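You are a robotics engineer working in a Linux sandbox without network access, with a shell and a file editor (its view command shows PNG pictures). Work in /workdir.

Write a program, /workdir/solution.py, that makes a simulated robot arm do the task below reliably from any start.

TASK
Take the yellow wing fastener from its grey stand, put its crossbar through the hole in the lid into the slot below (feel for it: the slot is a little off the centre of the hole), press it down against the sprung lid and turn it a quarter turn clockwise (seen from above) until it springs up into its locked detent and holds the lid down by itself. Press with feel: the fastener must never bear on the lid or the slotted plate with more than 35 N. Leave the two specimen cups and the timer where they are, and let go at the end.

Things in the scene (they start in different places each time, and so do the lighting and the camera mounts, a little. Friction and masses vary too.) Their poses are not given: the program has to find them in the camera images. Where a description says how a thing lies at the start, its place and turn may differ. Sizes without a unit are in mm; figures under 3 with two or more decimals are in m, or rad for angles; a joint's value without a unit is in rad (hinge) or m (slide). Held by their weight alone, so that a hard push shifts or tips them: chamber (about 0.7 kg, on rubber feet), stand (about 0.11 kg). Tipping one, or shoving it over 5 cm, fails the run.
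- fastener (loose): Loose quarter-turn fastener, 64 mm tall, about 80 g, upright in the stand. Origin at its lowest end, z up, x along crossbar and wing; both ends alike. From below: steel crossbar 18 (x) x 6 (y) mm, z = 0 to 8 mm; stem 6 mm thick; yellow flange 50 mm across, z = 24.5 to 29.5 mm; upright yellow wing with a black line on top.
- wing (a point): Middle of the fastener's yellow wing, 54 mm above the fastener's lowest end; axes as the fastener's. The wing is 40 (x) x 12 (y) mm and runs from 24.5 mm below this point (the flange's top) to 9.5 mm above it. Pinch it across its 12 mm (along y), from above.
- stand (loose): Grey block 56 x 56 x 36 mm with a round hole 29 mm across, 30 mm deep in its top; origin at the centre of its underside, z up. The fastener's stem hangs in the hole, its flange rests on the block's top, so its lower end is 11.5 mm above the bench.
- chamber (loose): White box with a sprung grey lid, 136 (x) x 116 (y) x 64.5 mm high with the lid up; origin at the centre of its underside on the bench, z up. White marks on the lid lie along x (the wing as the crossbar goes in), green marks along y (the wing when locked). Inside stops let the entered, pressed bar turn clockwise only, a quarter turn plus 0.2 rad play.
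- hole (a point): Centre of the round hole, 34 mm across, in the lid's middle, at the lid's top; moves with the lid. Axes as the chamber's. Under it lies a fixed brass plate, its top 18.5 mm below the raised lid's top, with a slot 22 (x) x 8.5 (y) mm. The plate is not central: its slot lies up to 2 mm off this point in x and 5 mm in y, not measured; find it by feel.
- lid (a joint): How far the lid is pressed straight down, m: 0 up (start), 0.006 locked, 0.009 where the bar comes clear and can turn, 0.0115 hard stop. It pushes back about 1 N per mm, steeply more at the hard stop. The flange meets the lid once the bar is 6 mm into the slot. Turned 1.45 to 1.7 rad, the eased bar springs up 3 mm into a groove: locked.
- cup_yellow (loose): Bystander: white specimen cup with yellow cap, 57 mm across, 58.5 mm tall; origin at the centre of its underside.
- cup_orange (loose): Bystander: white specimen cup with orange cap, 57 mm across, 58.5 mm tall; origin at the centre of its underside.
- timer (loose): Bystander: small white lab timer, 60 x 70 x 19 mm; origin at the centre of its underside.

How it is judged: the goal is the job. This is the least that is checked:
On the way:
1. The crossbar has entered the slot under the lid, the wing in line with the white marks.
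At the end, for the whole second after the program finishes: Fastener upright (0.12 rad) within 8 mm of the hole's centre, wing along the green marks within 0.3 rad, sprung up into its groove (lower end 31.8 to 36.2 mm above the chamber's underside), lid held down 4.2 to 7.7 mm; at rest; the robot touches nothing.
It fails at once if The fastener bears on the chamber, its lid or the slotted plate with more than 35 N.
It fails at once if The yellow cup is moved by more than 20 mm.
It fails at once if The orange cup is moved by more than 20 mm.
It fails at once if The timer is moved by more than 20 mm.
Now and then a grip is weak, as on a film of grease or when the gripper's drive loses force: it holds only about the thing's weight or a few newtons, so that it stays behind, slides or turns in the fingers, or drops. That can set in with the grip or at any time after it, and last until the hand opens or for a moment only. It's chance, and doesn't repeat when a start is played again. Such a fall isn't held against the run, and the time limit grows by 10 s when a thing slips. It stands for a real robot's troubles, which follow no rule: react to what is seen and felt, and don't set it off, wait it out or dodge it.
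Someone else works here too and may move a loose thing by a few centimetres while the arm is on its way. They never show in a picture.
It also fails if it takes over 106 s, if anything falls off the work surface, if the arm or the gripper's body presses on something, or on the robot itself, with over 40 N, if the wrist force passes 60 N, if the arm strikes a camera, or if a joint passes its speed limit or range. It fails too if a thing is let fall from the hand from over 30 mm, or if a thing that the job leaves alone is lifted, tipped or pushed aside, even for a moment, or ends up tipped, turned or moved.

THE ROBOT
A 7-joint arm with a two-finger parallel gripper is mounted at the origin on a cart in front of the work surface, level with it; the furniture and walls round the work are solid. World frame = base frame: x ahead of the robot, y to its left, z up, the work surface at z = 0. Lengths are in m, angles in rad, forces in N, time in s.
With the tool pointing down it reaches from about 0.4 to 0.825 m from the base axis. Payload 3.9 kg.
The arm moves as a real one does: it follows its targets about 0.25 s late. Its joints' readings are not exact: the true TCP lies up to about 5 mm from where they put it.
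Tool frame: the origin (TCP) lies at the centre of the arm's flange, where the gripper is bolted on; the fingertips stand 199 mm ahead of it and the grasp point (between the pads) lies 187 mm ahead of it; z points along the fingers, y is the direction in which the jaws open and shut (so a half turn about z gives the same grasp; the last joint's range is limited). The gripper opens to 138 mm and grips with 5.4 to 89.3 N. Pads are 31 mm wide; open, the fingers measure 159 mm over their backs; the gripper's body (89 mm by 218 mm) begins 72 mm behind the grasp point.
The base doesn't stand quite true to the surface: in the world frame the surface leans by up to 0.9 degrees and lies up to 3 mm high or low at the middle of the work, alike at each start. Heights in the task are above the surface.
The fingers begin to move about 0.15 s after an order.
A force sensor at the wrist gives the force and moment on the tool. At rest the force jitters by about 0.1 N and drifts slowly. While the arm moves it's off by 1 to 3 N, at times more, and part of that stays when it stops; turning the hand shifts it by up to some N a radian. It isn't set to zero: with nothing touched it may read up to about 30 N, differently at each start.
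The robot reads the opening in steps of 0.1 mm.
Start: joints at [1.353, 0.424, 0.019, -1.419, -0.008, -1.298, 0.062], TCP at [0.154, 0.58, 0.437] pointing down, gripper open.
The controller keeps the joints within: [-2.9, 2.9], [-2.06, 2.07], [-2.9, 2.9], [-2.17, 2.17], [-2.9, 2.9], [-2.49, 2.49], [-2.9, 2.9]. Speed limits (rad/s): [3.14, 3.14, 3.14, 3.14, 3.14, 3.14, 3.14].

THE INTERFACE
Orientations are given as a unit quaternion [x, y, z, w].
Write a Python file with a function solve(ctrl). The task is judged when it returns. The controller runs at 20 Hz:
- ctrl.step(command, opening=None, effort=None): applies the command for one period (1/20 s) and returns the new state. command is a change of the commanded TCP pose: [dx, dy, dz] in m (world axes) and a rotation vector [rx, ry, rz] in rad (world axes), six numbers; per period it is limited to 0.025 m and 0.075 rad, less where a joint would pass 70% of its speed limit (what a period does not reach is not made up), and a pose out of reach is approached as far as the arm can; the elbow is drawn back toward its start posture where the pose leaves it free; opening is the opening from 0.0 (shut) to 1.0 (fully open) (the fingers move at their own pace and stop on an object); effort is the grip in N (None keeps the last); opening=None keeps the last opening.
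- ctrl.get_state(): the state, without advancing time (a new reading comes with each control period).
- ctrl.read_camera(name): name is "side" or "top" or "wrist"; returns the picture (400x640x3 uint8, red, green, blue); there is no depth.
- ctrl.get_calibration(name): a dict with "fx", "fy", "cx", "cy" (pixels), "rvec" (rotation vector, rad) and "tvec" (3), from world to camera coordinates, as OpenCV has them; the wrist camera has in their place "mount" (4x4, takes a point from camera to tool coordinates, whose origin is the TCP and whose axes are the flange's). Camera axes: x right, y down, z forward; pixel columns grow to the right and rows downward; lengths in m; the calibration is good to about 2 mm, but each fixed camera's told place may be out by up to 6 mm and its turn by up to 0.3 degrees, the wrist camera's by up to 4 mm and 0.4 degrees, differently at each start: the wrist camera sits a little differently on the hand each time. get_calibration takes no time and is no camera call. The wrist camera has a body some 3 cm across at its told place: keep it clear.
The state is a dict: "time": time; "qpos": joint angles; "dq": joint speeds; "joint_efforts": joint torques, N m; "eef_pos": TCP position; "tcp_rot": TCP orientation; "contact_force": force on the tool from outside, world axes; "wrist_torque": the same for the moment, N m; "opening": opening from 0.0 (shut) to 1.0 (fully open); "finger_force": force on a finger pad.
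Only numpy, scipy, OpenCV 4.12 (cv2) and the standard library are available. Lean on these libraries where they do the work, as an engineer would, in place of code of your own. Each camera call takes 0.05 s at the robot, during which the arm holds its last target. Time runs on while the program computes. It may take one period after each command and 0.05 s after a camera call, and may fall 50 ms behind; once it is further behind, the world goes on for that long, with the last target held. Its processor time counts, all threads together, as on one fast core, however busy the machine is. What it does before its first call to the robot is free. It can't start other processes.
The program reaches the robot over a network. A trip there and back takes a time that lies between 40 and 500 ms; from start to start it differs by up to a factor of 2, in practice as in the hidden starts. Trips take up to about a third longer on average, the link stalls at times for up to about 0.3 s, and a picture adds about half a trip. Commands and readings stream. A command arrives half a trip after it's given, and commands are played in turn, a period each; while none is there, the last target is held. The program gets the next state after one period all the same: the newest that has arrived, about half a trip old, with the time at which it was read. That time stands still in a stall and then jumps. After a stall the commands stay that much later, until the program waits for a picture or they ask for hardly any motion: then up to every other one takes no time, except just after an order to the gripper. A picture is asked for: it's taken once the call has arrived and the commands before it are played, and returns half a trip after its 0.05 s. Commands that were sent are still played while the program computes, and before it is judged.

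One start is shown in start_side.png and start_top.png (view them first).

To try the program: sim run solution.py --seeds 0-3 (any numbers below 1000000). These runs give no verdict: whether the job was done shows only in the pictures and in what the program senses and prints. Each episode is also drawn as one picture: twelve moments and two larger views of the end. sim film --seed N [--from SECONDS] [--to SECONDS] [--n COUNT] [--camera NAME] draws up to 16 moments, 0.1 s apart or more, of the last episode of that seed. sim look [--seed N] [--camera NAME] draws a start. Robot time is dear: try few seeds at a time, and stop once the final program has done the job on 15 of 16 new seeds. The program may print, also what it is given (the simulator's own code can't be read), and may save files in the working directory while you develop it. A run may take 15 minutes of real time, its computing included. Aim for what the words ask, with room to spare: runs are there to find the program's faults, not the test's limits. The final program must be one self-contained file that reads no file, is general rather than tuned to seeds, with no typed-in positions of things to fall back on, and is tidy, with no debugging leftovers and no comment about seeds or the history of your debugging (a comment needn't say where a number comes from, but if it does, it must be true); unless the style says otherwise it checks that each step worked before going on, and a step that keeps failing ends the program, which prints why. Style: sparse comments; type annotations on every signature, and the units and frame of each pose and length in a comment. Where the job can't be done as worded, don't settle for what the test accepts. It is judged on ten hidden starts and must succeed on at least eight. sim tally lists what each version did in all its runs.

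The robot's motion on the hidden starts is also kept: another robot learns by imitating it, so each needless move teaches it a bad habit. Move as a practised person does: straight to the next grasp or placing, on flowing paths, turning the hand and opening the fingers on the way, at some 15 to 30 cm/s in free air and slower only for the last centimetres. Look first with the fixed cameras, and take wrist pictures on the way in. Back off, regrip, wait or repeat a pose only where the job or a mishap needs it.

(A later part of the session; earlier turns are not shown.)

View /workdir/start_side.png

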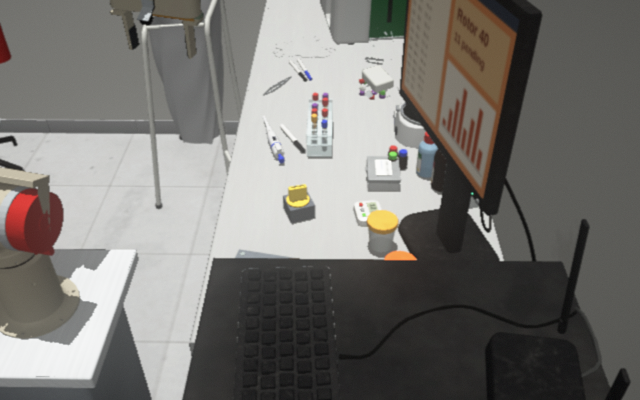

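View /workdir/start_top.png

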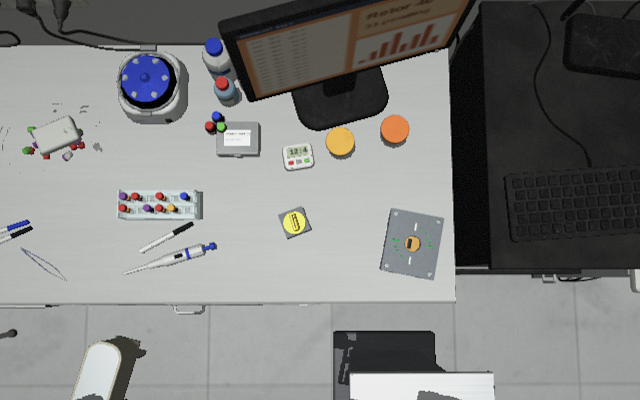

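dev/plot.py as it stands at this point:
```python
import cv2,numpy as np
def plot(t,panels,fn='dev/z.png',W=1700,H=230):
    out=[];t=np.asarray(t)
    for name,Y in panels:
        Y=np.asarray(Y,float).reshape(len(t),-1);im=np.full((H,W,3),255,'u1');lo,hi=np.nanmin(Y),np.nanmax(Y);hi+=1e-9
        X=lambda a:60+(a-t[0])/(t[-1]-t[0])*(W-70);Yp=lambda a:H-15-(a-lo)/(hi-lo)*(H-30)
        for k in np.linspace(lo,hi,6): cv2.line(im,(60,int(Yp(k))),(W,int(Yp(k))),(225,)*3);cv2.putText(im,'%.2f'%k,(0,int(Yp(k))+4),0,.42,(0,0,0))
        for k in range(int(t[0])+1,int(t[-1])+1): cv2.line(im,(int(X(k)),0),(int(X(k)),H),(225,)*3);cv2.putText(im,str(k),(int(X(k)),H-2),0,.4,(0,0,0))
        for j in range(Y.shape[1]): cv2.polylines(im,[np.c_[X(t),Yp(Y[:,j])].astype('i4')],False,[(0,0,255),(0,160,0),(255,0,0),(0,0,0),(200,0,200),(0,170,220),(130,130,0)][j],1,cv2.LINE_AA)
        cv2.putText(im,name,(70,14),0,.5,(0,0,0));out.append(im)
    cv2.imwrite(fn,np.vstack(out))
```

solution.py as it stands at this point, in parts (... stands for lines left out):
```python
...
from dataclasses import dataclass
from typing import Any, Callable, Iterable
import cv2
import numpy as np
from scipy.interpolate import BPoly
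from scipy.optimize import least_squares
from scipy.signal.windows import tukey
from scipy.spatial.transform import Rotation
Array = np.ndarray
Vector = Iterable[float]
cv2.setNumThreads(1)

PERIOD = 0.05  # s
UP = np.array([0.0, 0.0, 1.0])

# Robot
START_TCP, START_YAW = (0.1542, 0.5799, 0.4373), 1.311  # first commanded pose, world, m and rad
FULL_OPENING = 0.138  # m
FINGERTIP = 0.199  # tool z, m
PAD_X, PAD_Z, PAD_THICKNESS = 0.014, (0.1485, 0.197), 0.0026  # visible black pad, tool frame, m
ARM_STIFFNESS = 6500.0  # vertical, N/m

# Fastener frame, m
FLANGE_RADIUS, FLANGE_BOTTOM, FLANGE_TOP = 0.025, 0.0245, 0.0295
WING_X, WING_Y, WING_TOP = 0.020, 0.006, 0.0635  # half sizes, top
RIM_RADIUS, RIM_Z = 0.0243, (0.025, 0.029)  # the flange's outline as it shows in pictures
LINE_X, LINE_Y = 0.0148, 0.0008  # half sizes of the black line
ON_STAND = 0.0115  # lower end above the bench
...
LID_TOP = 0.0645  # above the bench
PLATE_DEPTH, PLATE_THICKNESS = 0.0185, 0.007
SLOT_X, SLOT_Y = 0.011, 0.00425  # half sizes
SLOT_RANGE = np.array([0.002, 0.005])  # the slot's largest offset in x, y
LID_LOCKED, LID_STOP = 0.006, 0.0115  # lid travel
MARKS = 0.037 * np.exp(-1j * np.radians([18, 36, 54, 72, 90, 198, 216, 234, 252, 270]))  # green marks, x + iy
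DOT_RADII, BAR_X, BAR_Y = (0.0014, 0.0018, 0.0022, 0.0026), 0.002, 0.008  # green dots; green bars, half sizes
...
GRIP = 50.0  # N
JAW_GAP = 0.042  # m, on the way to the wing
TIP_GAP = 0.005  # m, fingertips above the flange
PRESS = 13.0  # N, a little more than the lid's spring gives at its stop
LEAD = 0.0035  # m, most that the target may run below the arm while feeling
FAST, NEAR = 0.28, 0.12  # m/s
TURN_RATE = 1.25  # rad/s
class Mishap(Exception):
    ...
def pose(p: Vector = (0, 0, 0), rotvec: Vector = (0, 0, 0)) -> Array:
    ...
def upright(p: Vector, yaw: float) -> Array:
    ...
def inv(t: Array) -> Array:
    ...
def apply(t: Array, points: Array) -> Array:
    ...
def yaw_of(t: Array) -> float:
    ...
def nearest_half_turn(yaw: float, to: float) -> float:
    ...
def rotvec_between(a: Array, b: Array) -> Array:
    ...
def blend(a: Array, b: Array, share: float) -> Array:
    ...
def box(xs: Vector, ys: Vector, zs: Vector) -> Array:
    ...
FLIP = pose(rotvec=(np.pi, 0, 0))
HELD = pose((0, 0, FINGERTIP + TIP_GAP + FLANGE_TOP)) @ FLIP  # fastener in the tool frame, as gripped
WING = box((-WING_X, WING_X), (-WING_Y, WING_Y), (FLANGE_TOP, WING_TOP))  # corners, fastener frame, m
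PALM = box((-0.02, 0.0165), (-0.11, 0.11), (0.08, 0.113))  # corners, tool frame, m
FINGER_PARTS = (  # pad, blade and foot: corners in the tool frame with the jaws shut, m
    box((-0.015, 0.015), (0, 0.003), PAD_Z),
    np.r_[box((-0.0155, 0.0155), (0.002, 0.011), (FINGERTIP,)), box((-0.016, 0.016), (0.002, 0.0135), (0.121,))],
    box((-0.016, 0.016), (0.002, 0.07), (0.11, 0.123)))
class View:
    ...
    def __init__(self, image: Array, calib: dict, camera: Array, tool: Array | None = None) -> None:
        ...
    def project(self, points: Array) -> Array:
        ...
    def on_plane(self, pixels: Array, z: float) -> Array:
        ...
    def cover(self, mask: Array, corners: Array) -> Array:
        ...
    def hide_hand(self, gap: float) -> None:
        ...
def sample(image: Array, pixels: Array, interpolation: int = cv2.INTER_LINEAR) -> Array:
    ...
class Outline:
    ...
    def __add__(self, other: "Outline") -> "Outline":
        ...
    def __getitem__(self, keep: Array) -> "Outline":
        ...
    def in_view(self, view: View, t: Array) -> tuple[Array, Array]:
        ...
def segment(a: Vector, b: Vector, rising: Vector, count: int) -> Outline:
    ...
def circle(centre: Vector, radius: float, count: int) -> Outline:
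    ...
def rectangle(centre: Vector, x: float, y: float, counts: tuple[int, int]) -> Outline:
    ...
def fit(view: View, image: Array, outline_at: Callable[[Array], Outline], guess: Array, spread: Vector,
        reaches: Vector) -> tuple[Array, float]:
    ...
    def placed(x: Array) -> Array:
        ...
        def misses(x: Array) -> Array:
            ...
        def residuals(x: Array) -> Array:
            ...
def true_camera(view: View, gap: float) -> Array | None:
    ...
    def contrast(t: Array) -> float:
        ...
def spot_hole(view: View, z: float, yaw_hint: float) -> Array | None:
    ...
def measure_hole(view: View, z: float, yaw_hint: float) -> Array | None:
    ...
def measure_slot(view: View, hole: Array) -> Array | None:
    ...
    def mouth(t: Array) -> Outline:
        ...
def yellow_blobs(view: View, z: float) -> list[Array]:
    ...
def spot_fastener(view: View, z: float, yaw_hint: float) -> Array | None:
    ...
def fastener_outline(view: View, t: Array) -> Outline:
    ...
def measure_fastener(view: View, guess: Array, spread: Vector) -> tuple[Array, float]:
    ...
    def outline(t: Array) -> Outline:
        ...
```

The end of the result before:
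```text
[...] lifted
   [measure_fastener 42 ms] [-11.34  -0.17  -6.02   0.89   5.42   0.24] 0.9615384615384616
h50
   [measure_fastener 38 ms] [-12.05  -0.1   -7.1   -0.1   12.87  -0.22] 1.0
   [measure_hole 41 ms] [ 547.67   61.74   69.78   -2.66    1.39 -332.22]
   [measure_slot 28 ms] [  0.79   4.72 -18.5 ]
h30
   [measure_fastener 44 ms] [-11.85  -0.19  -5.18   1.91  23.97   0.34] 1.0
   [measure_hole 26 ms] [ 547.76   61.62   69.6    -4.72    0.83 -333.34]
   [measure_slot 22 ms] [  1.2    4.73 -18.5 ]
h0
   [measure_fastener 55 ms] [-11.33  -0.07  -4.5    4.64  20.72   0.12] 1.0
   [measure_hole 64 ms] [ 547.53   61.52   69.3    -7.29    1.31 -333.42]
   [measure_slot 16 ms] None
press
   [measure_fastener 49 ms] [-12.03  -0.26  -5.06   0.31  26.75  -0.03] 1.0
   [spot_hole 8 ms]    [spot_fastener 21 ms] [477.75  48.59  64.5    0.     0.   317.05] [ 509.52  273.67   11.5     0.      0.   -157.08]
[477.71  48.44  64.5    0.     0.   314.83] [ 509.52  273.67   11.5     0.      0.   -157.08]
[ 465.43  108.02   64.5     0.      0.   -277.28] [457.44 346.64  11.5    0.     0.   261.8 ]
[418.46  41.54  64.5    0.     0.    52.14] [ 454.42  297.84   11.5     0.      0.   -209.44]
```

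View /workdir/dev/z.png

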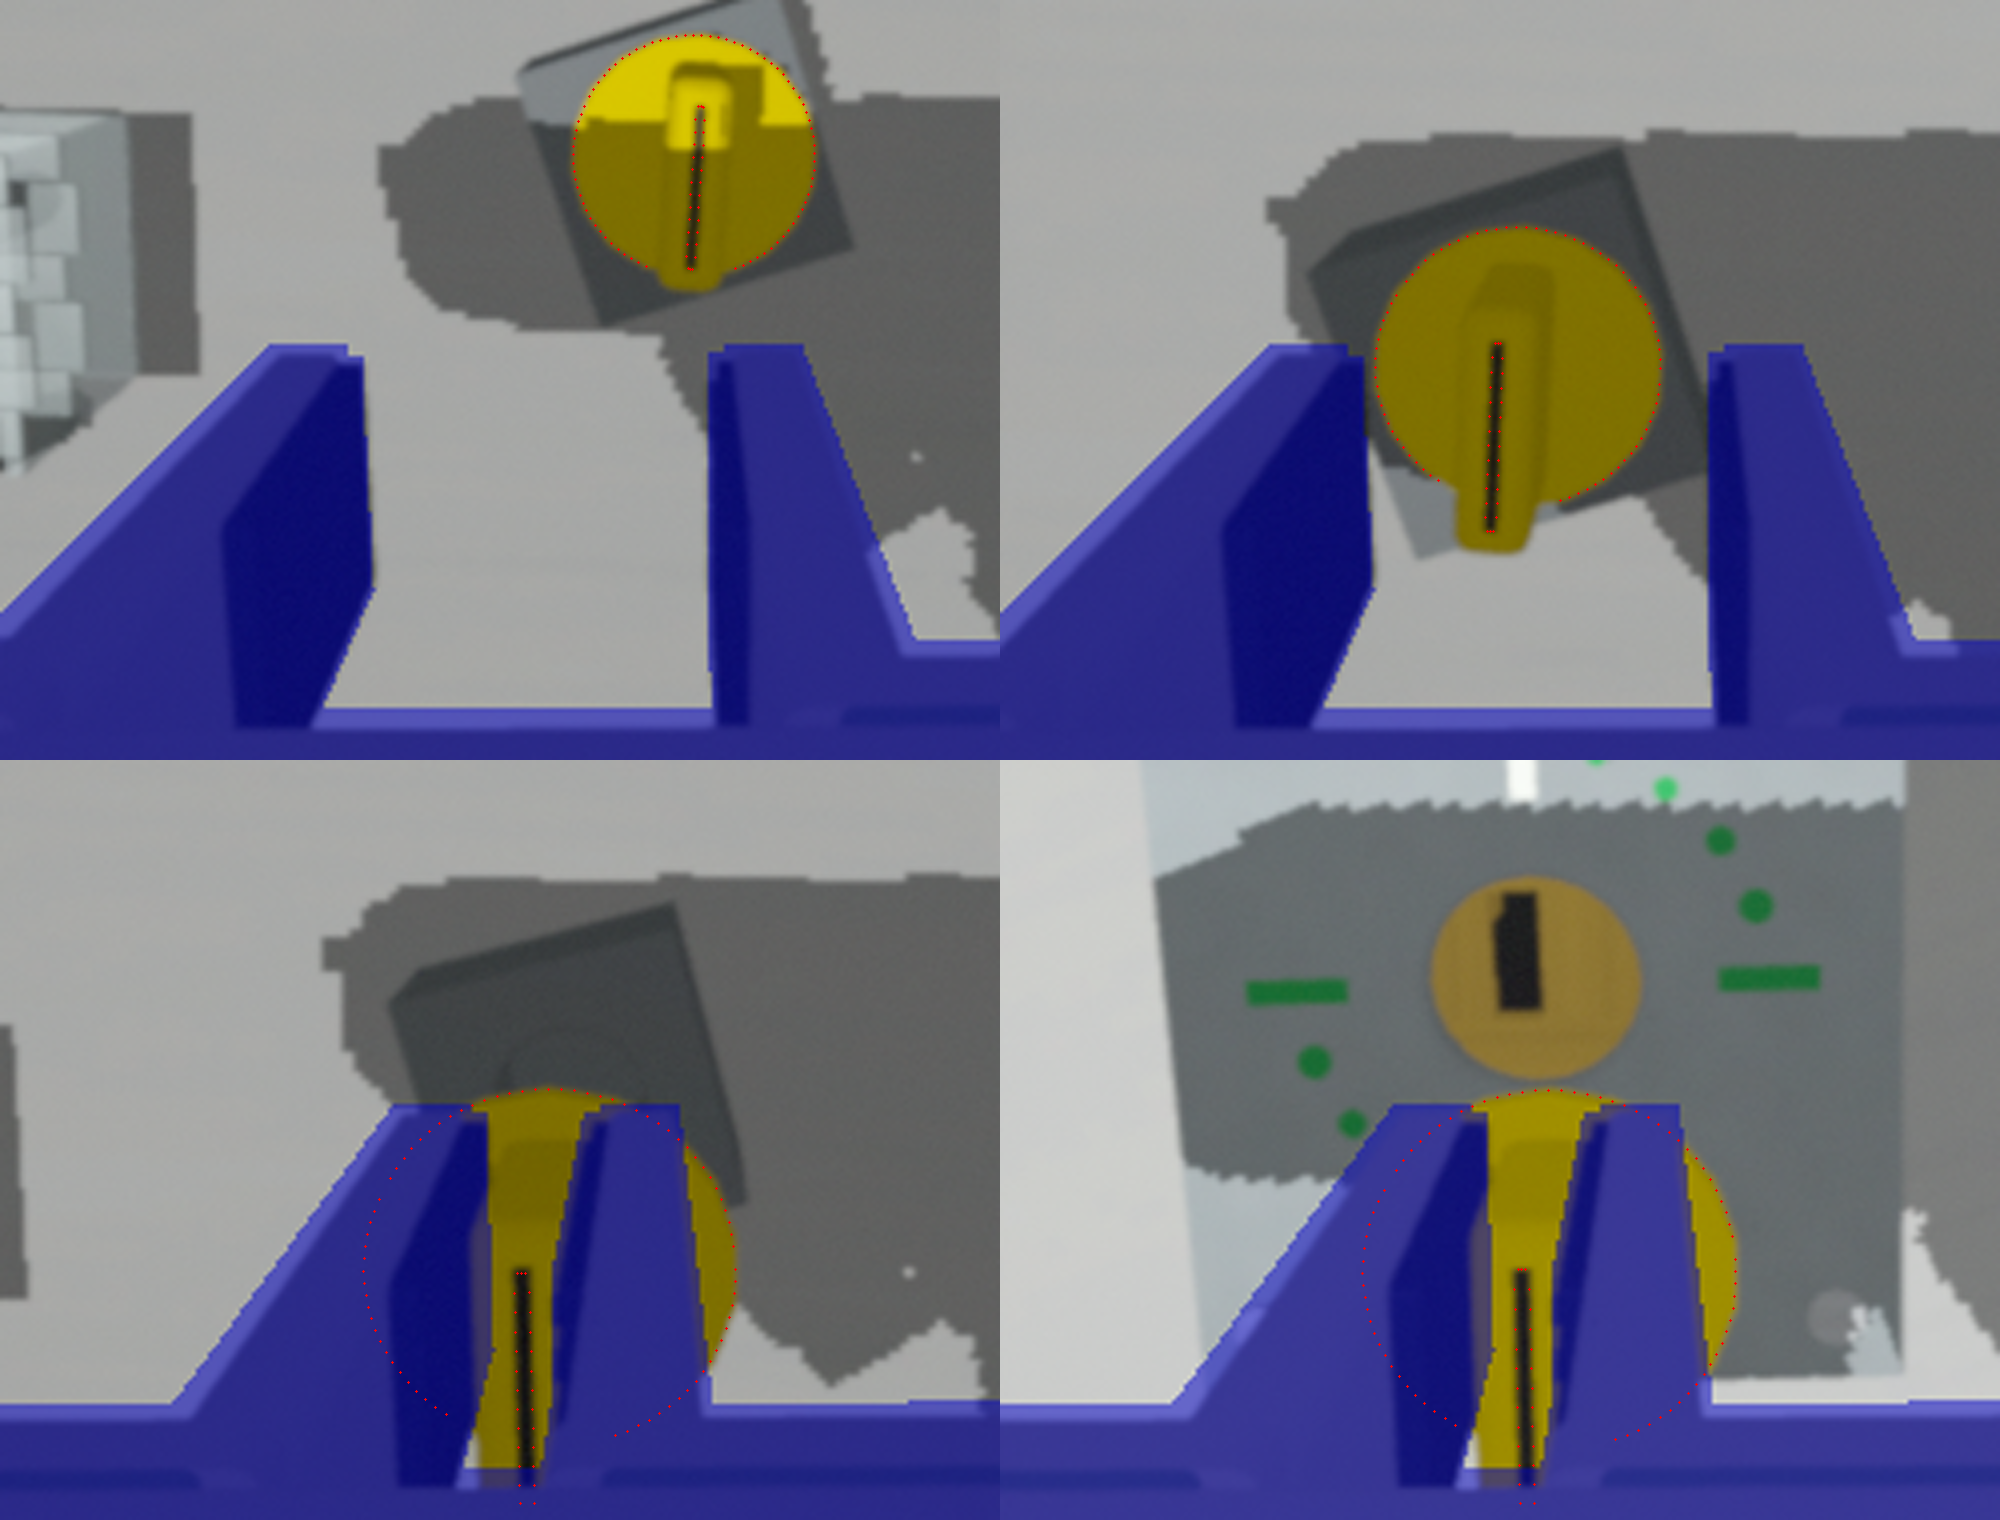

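```bash
cd /workdir; sed -i 's/0.4373), 1.311/0.4373), 1.310/' solution.py; cat >> solution.py <<'E'


def measure_held(view: View, expected: Array) -> Array | None:
    """Pose of the gripped fastener (tool frame, m), which may have slid or swung from the expected one."""
    seen, found = measure_fastener(view, view.tool @ expected, (0.004, 0.0007, 0.005, 0.003, 0.08, 0.004))
    change = inv(view.tool @ expected) @ seen
    if found > 0.8 and abs(change[2, 3]) < 0.003 and abs(change[0, 2]) < 0.04:
        seen, found = measure_fastener(view, view.tool @ expected, (0.002, 0.0007, 0.0006, 0.002, 0.005, 0.004))
    return inv(view.tool) @ seen if found > 0.8 else None


# ---------------------------------------------------------------- robot

class Robot:
    """Streams tool targets (world, m) to the controller and reads its sensors."""

    def __init__(self, ctrl: Any) -> None:
        self.ctrl = ctrl
        self.state = ctrl.get_state()
        self.target = upright(START_TCP, START_YAW) @ FLIP
        self.wrist = ctrl.get_calibration("wrist")
        self.mount: Array | None = None  # camera in the tool frame (m), once corrected
        self.force_zero = np.zeros(3)

    @property
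    def tool(self) -> Array:
        """Tool pose as read (world, m)."""
        return pose(self.state["eef_pos"], Rotation.from_quat(self.state["tcp_rot"]).as_rotvec())

    @property
    def gap(self) -> float:
        """Distance between the pads, m."""
        return self.state["opening"] * FULL_OPENING

    @property
    def push(self) -> float:
        """Upward force on the tool since the last tare, N."""
        return float((self.state["contact_force"] - self.force_zero)[2])

    def tare(self) -> None:
        self.force_zero = np.array(self.state["contact_force"])

    def step(self, target: Array, gap: float | None = None) -> None:
        """Send the tool target (world, m) and jaw gap (m) for one period."""
        command = np.r_[target[:3, 3] - self.target[:3, 3], rotvec_between(self.target, target)]
        self.state = self.ctrl.step(command, None if gap is None else gap / FULL_OPENING, GRIP)
        self.target = target

    def wait(self, done: Callable[[], bool], seconds: float, gap: float | None = None) -> bool:
        for _ in range(round(seconds / PERIOD)):
            if done():
                return True
            self.step(self.target, gap)
        return done()

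    def settle(self, within: float) -> None:
        """Wait until the tool is within this distance (m) of its target."""
        self.wait(lambda: np.linalg.norm((self.tool - self.target)[:3, 3]) < within, 1.5)

    def move(self, frame: Array, goal: Array, speed: float, via: Iterable[Array] = (), gap: float | None = None,
             watch: Callable[[], None] | None = None) -> None:
        """Bring a frame (tool frame, m) to goal (world, m) on a curve drawn toward the via points (world, m)."""
        start = self.target @ frame
        curve = BPoly(np.array([start[:3, 3], *via, goal[:3, 3]])[:, None], [0, 1])(np.linspace(0, 1, 100))
        length = np.r_[0, np.cumsum(np.linalg.norm(np.diff(curve, axis=0), axis=1) + 1e-9)]
        cruise = max(length[-1] / speed, np.linalg.norm(rotvec_between(start, goal)) / TURN_RATE, 0.15)
        ramp = min(0.45, cruise)
        progress = np.cumsum(tukey(int(np.ceil((cruise + ramp) / PERIOD)) + 1, 2 * ramp / (cruise + ramp))[1:-1])
        for share in progress / progress[-1]:
            t = blend(start, goal, share)
            t[:3, 3] = [np.interp(share * length[-1], length, axis) for axis in curve.T]
            self.step(t @ inv(frame), gap)
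            if watch:
                watch()

    def feel_down(self, done: Callable[[], bool], travel: float) -> bool:
        """Lower the tool by at most travel (m) until done. The short lead bounds the force whatever the delay."""
        floor = self.target[2, 3] - travel
        for _ in range(round(8.0 / PERIOD)):
            if done():
                return True
            z = self.target[2, 3]
            if self.tool[2, 3] < floor + 0.0005:
                break
            self.step(pose(UP * np.clip(max(self.tool[2, 3] - LEAD, floor) - z, -0.0007, 0)) @ self.target)
        return False

    def top_view(self) -> View:
        calib = self.ctrl.get_calibration("top")
        image = self.ctrl.read_camera("top")
        self.state = self.ctrl.get_state()
        return View(image, calib, inv(pose(calib["tvec"], calib["rvec"])))

    def wrist_view(self) -> View:
        before = self.tool
        image = self.ctrl.read_camera("wrist")
        self.state = self.ctrl.get_state()
        tool = blend(before, self.tool, 0.6)
        view = View(image, self.wrist, tool @ (self.wrist["mount"] if self.mount is None else self.mount), tool)
        if self.mount is None:
            camera = true_camera(view, self.gap)
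            if camera is None:
                raise Mishap("the pads cannot be made out in the wrist picture")
            view.camera, self.mount = camera, inv(tool) @ camera
        view.hide_hand(self.gap)
        return view


# ---------------------------------------------------------------- the job

class Job:
    def __init__(self, robot: Robot) -> None:
        """Look first: find the fastener and the chamber with the top camera."""
        self.robot = robot
        for _ in range(3):
            view = robot.top_view()
            fastener, hole = spot_fastener(view, ON_STAND, 0.0), spot_hole(view, LID_TOP, 0.0)
            if fastener is not None and hole is not None:
                break
        else:
            raise Mishap(f"the top camera does not show the {'chamber' if hole is None else 'fastener'}")
        self.fastener, self.hole = fastener, hole  # world, m; the hole with the lid up
        self.stand = fastener  # the fastener on its stand, world, m
        self.held = HELD  # fastener in the tool frame, m
        self.slot = np.array([0, 0, -PLATE_DEPTH])  # hole frame, m

    def run(self) -> None:
        for _ in range(ATTEMPTS):
            try:
                view = self.look_at_fastener()
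                seated = self.is_seated()
                if seated and self.is_locked(view):
                    print("The fastener is locked.")
                    return
                self.grip()
                if seated:
                    self.press()
                else:
                    self.carry()
                    self.insert()
                self.turn()
                self.let_go()
            except Mishap as mishap:
                print(f"Mishap at {self.robot.state['time']:.1f} s: {mishap}.")
                self.recover()
        raise Mishap("the fastener is still not locked after several attempts")

    def look_at_fastener(self) -> View:
        """Bring the open jaws over the wing and measure it, following it if it has been moved."""
        robot = self.robot
        for back, height in (0.015, 0.062), (0.015, 0.062), (0.05, 0.13), (0.015, 0.062):
            goal = upright(self.fastener[:3, 3], yaw_of(self.fastener)) @ pose((-back, 0, height))
            here = (robot.target @ HELD)[:3, 3]
            robot.move(HELD, goal, FAST, [np.r_[here[:2], max(here[2], goal[2, 3])]], JAW_GAP)
            robot.settle(0.003)
            view = robot.wrist_view()
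            guess = spot_fastener(view, self.fastener[2, 3], yaw_of(self.fastener))
            if guess is None:
                continue
            seen, found = measure_fastener(view, guess, (0.005, 0.005, 0.01, 0.01, 0.01, 0.1))
            shift = np.linalg.norm((seen - self.fastener)[:2, 3])
            self.fastener = seen if found > 0.8 else guess
            if found > 0.8 and shift < 0.03 and height < 0.1:
                return view
        raise Mishap("the fastener is not where it was")

    def is_seated(self) -> bool:
        """Whether the crossbar is down through the slot."""
        p = apply(inv(self.hole), self.fastener[:3, 3])
        return bool(np.linalg.norm(p[:2]) < 0.015 and p[2] < -PLATE_DEPTH - 0.003)

    def is_locked(self, view: View) -> bool:
        lid = measure_hole(view, self.hole[2, 3] - LID_LOCKED, yaw_of(self.hole))
        if lid is None:
            lid = upright(self.fastener[:3, 3] + FLANGE_BOTTOM * UP, yaw_of(self.hole))
        travel = self.hole[2, 3] - lid[2, 3]
        skew = nearest_half_turn(yaw_of(self.fastener) - yaw_of(lid) + np.pi / 2, 0.0)
        print(f"The lid is held down {1000 * travel:.1f} mm, the wing is {skew:+.2f} rad off the green marks.")
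        return abs(travel - LID_LOCKED) < 0.0018 and abs(skew) < 0.2

    def holds_wing(self) -> bool:
        return abs(self.robot.gap - 2 * WING_Y) < 0.003

    def check_grip(self) -> None:
        if self.robot.gap < WING_Y:
            raise Mishap("the fastener slipped out of the fingers")

    def check_clear(self) -> None:
        if self.robot.push > 10.0:
            raise Mishap("the way down is blocked")

    def grip(self) -> None:
        robot, goal = self.robot, self.fastener
        above = apply(goal, 0.055 * UP)
        robot.tare()
        robot.move(HELD, goal, NEAR, [above, above], watch=self.check_clear)
        robot.settle(0.004)
        robot.wait(lambda: robot.gap < 2 * WING_Y + 0.003, 1.5, gap=0.0)
        robot.step(robot.target)
        if not self.holds_wing():
            raise Mishap("the jaws missed the wing")
        self.held = inv(robot.tool) @ goal
        self.held = pose((self.held[0, 3], 0, self.held[2, 3]), (0, np.arctan2(-self.held[0, 2], -self.held[2, 2]), 0)) @ FLIP
        if np.linalg.norm((goal - self.stand)[:2, 3]) < 0.08:
            self.stand = goal

    def carry(self) -> None:
        """Lift the fastener and bring it just short of the hole; there measure lid, slot and grip in one picture."""
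        robot = self.robot
        for back, height in (0.035, 0.024), (0.035, 0.024), (0.06, 0.08), (0.035, 0.024):
            goal = self.hole @ pose((-back, 0, height))
            here = (robot.target @ self.held)[:3, 3]
            lift = [np.r_[here[:2], goal[2, 3] + 0.01]] * 3 if here[2] < self.hole[2, 3] + 0.015 else []
            robot.move(self.held, goal, FAST, lift, watch=self.check_grip)
            robot.settle(0.001)
            view = robot.wrist_view()
            self.check_grip()
            held = measure_held(view, self.held)
            if held is None:
                raise Mishap("the fastener has swung in the fingers")
            self.held = held
            hole = measure_hole(view, self.hole[2, 3], yaw_of(self.hole))
            if hole is None:
                continue
            shift = np.linalg.norm((hole - self.hole)[:2, 3])
            self.hole, slot = hole, measure_slot(view, hole)
            if slot is not None:
                self.slot = slot
            if height < 0.05 and shift < (0.012 if slot is None else 0.03):
                return
        raise Mishap("the chamber is not where it was")

    def depth(self) -> float:
        """How far the fastener's lower end is below the plate's top, m."""
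        return -PLATE_DEPTH - (inv(self.hole) @ self.robot.tool @ self.held)[2, 3]

    def insert(self) -> None:
        """Lower the crossbar at the slot; where it lands on the plate, feel for the slot round about."""
        robot = self.robot
        spots = box(np.arange(-2, 3) * 0.003, np.arange(-6, 7) * 0.0018, (0,)) + self.slot
        spots = spots[np.all(np.abs(spots[:, :2]) < SLOT_RANGE + 0.003, axis=1)]
        spots = spots[np.argsort(np.linalg.norm((spots - self.slot) * (1.2, 1, 0), axis=1), kind="stable")]
        robot.tare()
        for index, spot in enumerate(spots[:24]):
            goal = self.hole @ pose(spot + 0.0025 * UP)
            here = (robot.target @ self.held)[:3, 3]
            if index == 0:
                above = apply(self.hole, spot + (PLATE_DEPTH + 0.022) * UP)
                robot.move(self.held, goal, 0.08, [above, above], watch=self.check_clear)
            else:
                robot.move(self.held, goal, 0.03, [np.r_[here[:2], goal[2, 3]]] * 2)
                robot.wait(lambda: self.depth() < -0.001, 1.0)
            robot.feel_down(lambda: robot.push > 6.0 or self.depth() > 0.007, 0.02)
            self.check_grip()
            if self.depth() > 0.005:
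                self.slot = spot
                self.press()
                return
        raise Mishap("the crossbar does not find the slot")

    def press(self) -> None:
        """Press the lid down to its stop."""
        robot = self.robot
        if not robot.feel_down(lambda: robot.push > PRESS, 0.03):
            raise Mishap("the lid's stop cannot be felt")
        if self.depth() < FLANGE_BOTTOM - PLATE_DEPTH + LID_STOP - 0.004:
            raise Mishap("the fastener sticks before the lid is down")

    def turn(self) -> None:
        """Turn the pressed fastener onto the green marks and ease it up into the groove."""
        robot = self.robot
        start = robot.target @ self.held
        angle = nearest_half_turn(yaw_of(self.hole) - np.pi / 2 - yaw_of(start), -np.pi / 4)
        goal = start @ pose(rotvec=angle * UP)
        goal[2, 3] = (robot.tool @ self.held)[2, 3] - PRESS / ARM_STIFFNESS
        robot.move(self.held, goal, NEAR)
        robot.wait(lambda: np.linalg.norm(rotvec_between(robot.tool, robot.target)) < 0.12, 1.0)
        goal[2, 3] = (robot.tool @ self.held)[2, 3] + LID_STOP - LID_LOCKED - 0.0005
        robot.move(self.held, goal, 0.015)
        robot.settle(0.001)

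    def let_go(self) -> None:
        robot = self.robot
        self.fastener = robot.target @ self.held
        if not robot.wait(lambda: robot.gap > 2 * WING_Y + 0.006, 2.0, gap=JAW_GAP):
            raise Mishap("the jaws do not open")

    def recover(self) -> None:
        raise Mishap("no recovery")


def solve(ctrl: Any) -> None:
    try:
        Job(Robot(ctrl)).run()
    except Mishap as mishap:
        print(f"Giving up: {mishap}.")
E
sed -i 's/^TURN_RATE = 1.25.*/&\nATTEMPTS = 7/' solution.py
cat > dev/rec.py <<'E'
import sys,pickle,time,os,numpy as np,traceback
sys.path.insert(0,'/workdir')
import solution as S
np.set_printoptions(precision=1,suppress=True,linewidth=160)
def sh(t): return None if t is None else (np.r_[t[:3,3],S.Rotation.from_matrix(t[:3,:3]).as_rotvec()] if t.ndim==2 else t)*1e3
class C:
    def __init__(s,c): s.c=c;s.log=[];s.pics=[];s.rb=None
    def get_state(s): return s.c.get_state()
    def get_calibration(s,n): return s.c.get_calibration(n)
    def read_camera(s,n):
        b=dict(s.c.get_state());im=s.c.read_camera(n);s.pics.append((n,im,b,dict(s.c.get_state())));return im
    def step(s,cmd,o=None,e=None):
        st=s.c.step(cmd,o,e);s.log.append((dict(st),np.array(cmd),o));return st
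ORIG={}
def solve(ctrl,patch=None):
    c=C(ctrl);ev=[]
    def wrap(name):
        f=ORIG.setdefault(name,getattr(S.Job,name))
        def g(self,*a,**k):
            t0=self.robot.state['time']
            try: return f(self,*a,**k)
            finally:
                r=self.robot;x=''
                if name=='look_at_fastener': x=(sh(self.fastener),'was',sh(self.stand)[[0,1,5]],'mount',None if r.mount is None else sh(r.mount@S.inv(r.wrist['mount'])))
                if name in('grip','carry'): x=('held',sh(S.inv(S.HELD)@self.held),'hole',sh(self.hole)[[0,1,2,5] if name=='grip' else slice(6)],'slot',sh(self.slot)[:2])
                if name in('press','turn'): x='depth %.1f push %.1f'%(self.depth()*1e3,r.push)
                print(' %s %.1f-%.1f'%(name,t0,r.state['time']),*([x] if isinstance(x,str) else x));ev.append((name,t0,r.state['time']))
        setattr(S.Job,name,g)
    for n in('look_at_fastener','grip','carry','press','insert','turn','recover','stand_up','put_back','find_fallen'):
        if hasattr(S.Job,n): wrap(n)
    if patch: patch(S,c)
    try: S.solve(c)
    except Exception: traceback.print_exc(file=sys.stdout)
    fn='/workdir/dev/r/%d.pkl'%(time.time()*10%1e7);print(' log',fn)
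    pickle.dump(({n:ctrl.get_calibration(n) for n in('top','side','wrist')},c.log,c.pics,ev),open(fn,'wb'))
E
cat > dev/show.py <<'E'
import sys,pickle,glob,os;sys.path.insert(0,'.')
from solution import *
from plot import plot
f=sys.argv[1] if len(sys.argv)>1 and sys.argv[1]!='-' else max(glob.glob('dev/r/*'),key=os.path.getmtime)
if '/' not in f:f='dev/r/%s.pkl'%f
cal,log,pics,ev=pickle.load(open(f,'rb'))
g=lambda k:np.array([l[0][k] for l in log]);t=g('time');c=np.cumsum([l[1][:3] for l in log],0)+START_TCP
r=Rotation.from_euler('z',START_YAW)*Rotation.from_euler('x',np.pi);rs=[]
for l in log: r=Rotation.from_rotvec(l[1][3:])*r;rs.append(r)
e=(Rotation.from_quat(g('tcp_rot'))*Rotation.concatenate(rs).inv()).as_rotvec()
a,b=(float(sys.argv[2]),float(sys.argv[3])) if len(sys.argv)>3 else (0,999);k=(t>=a)&(t<=b)
sp=np.r_[0,np.linalg.norm(np.diff(g('eef_pos'),axis=0),axis=1)/np.maximum(np.diff(t),.02)]
plot(t[k],[(n,y[k]) for n,y in[('z',1e3*np.c_[g('eef_pos')[:,2],c[:,2]]),('speed',sp),('err mm',np.clip(1e3*(g('eef_pos')-c),-5,5)),('rot err mrad',np.clip(e*1e3,-20,20)),('F',g('contact_force')-g('contact_force')[k][0]),('M',g('wrist_torque')-g('wrist_torque')[k][0]),('open',np.c_[np.minimum(g('opening')*138,60),g('finger_force')])]],H=190)
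ims=[cv2.putText(np.ascontiguousarray(p[1][...,::-1]),'%.1f'%p[3]['time'],(5,20),0,.7,(0,0,255),2) for p in pics];ims+=[ims[0]*0]*(-len(ims)%3)
cv2.imwrite('dev/y.png',np.vstack([np.hstack(ims[i:i+3]) for i in range(0,len(ims),3)]))
E
mkdir -p dev/r; sim run dev/rec.py --seeds 0; python3 dev/show.py
```

View /workdir/dev/z.png

View /workdir/dev/y.png

```text
seed 0: ran (19.22 s)
  peaks (forces smoothed over 0.04 s; joint_speed as a share of its limit): {'wrist_N': 31.05, 'joint_speed': 0.34}
  printed:
     look_at_fastener 0.2-3.0 [550.9 372.5  14.4 -10.8   8.9 -19.1] was [555.9 370.7   0. ] mount [ 1.6 -2.5  1.6 -7.3  1.6 -0. ]
     grip 3.0-4.7 held [ 0.2 -0.   1.1  0.  -1.3 -0. ] hole [ 550.3   57.9   64.5 -340.8] slot [0. 0.]
     carry 4.7-7.2 held [ 0.6 -0.3  0.9  0.1 -0.2  0.2] hole [ 547.7   61.5   69.8   -4.3   -0.2 -333.4] slot [1.2 4.7]
     press 10.3-11.8 depth 16.1 push 13.7
     insert 7.2-11.8 
     turn 11.8-16.1 depth 14.9 push 9.9
     look_at_fastener 16.5-17.9 [  548.2    64.2    40.    -14.5    -5.3 -1922.7] was [550.9 372.5 -19.1] mount [ 1.6 -2.5  1.6 -7.3  1.6 -0. ]
    The lid is held down 6.1 mm, the wing is -0.02 rad off the green marks.
    The fastener is locked.
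     log /workdir/dev/r/2176172.pkl
seed 0 drawn, picture: /workdir/pics/film_4_0.png
1 run
```

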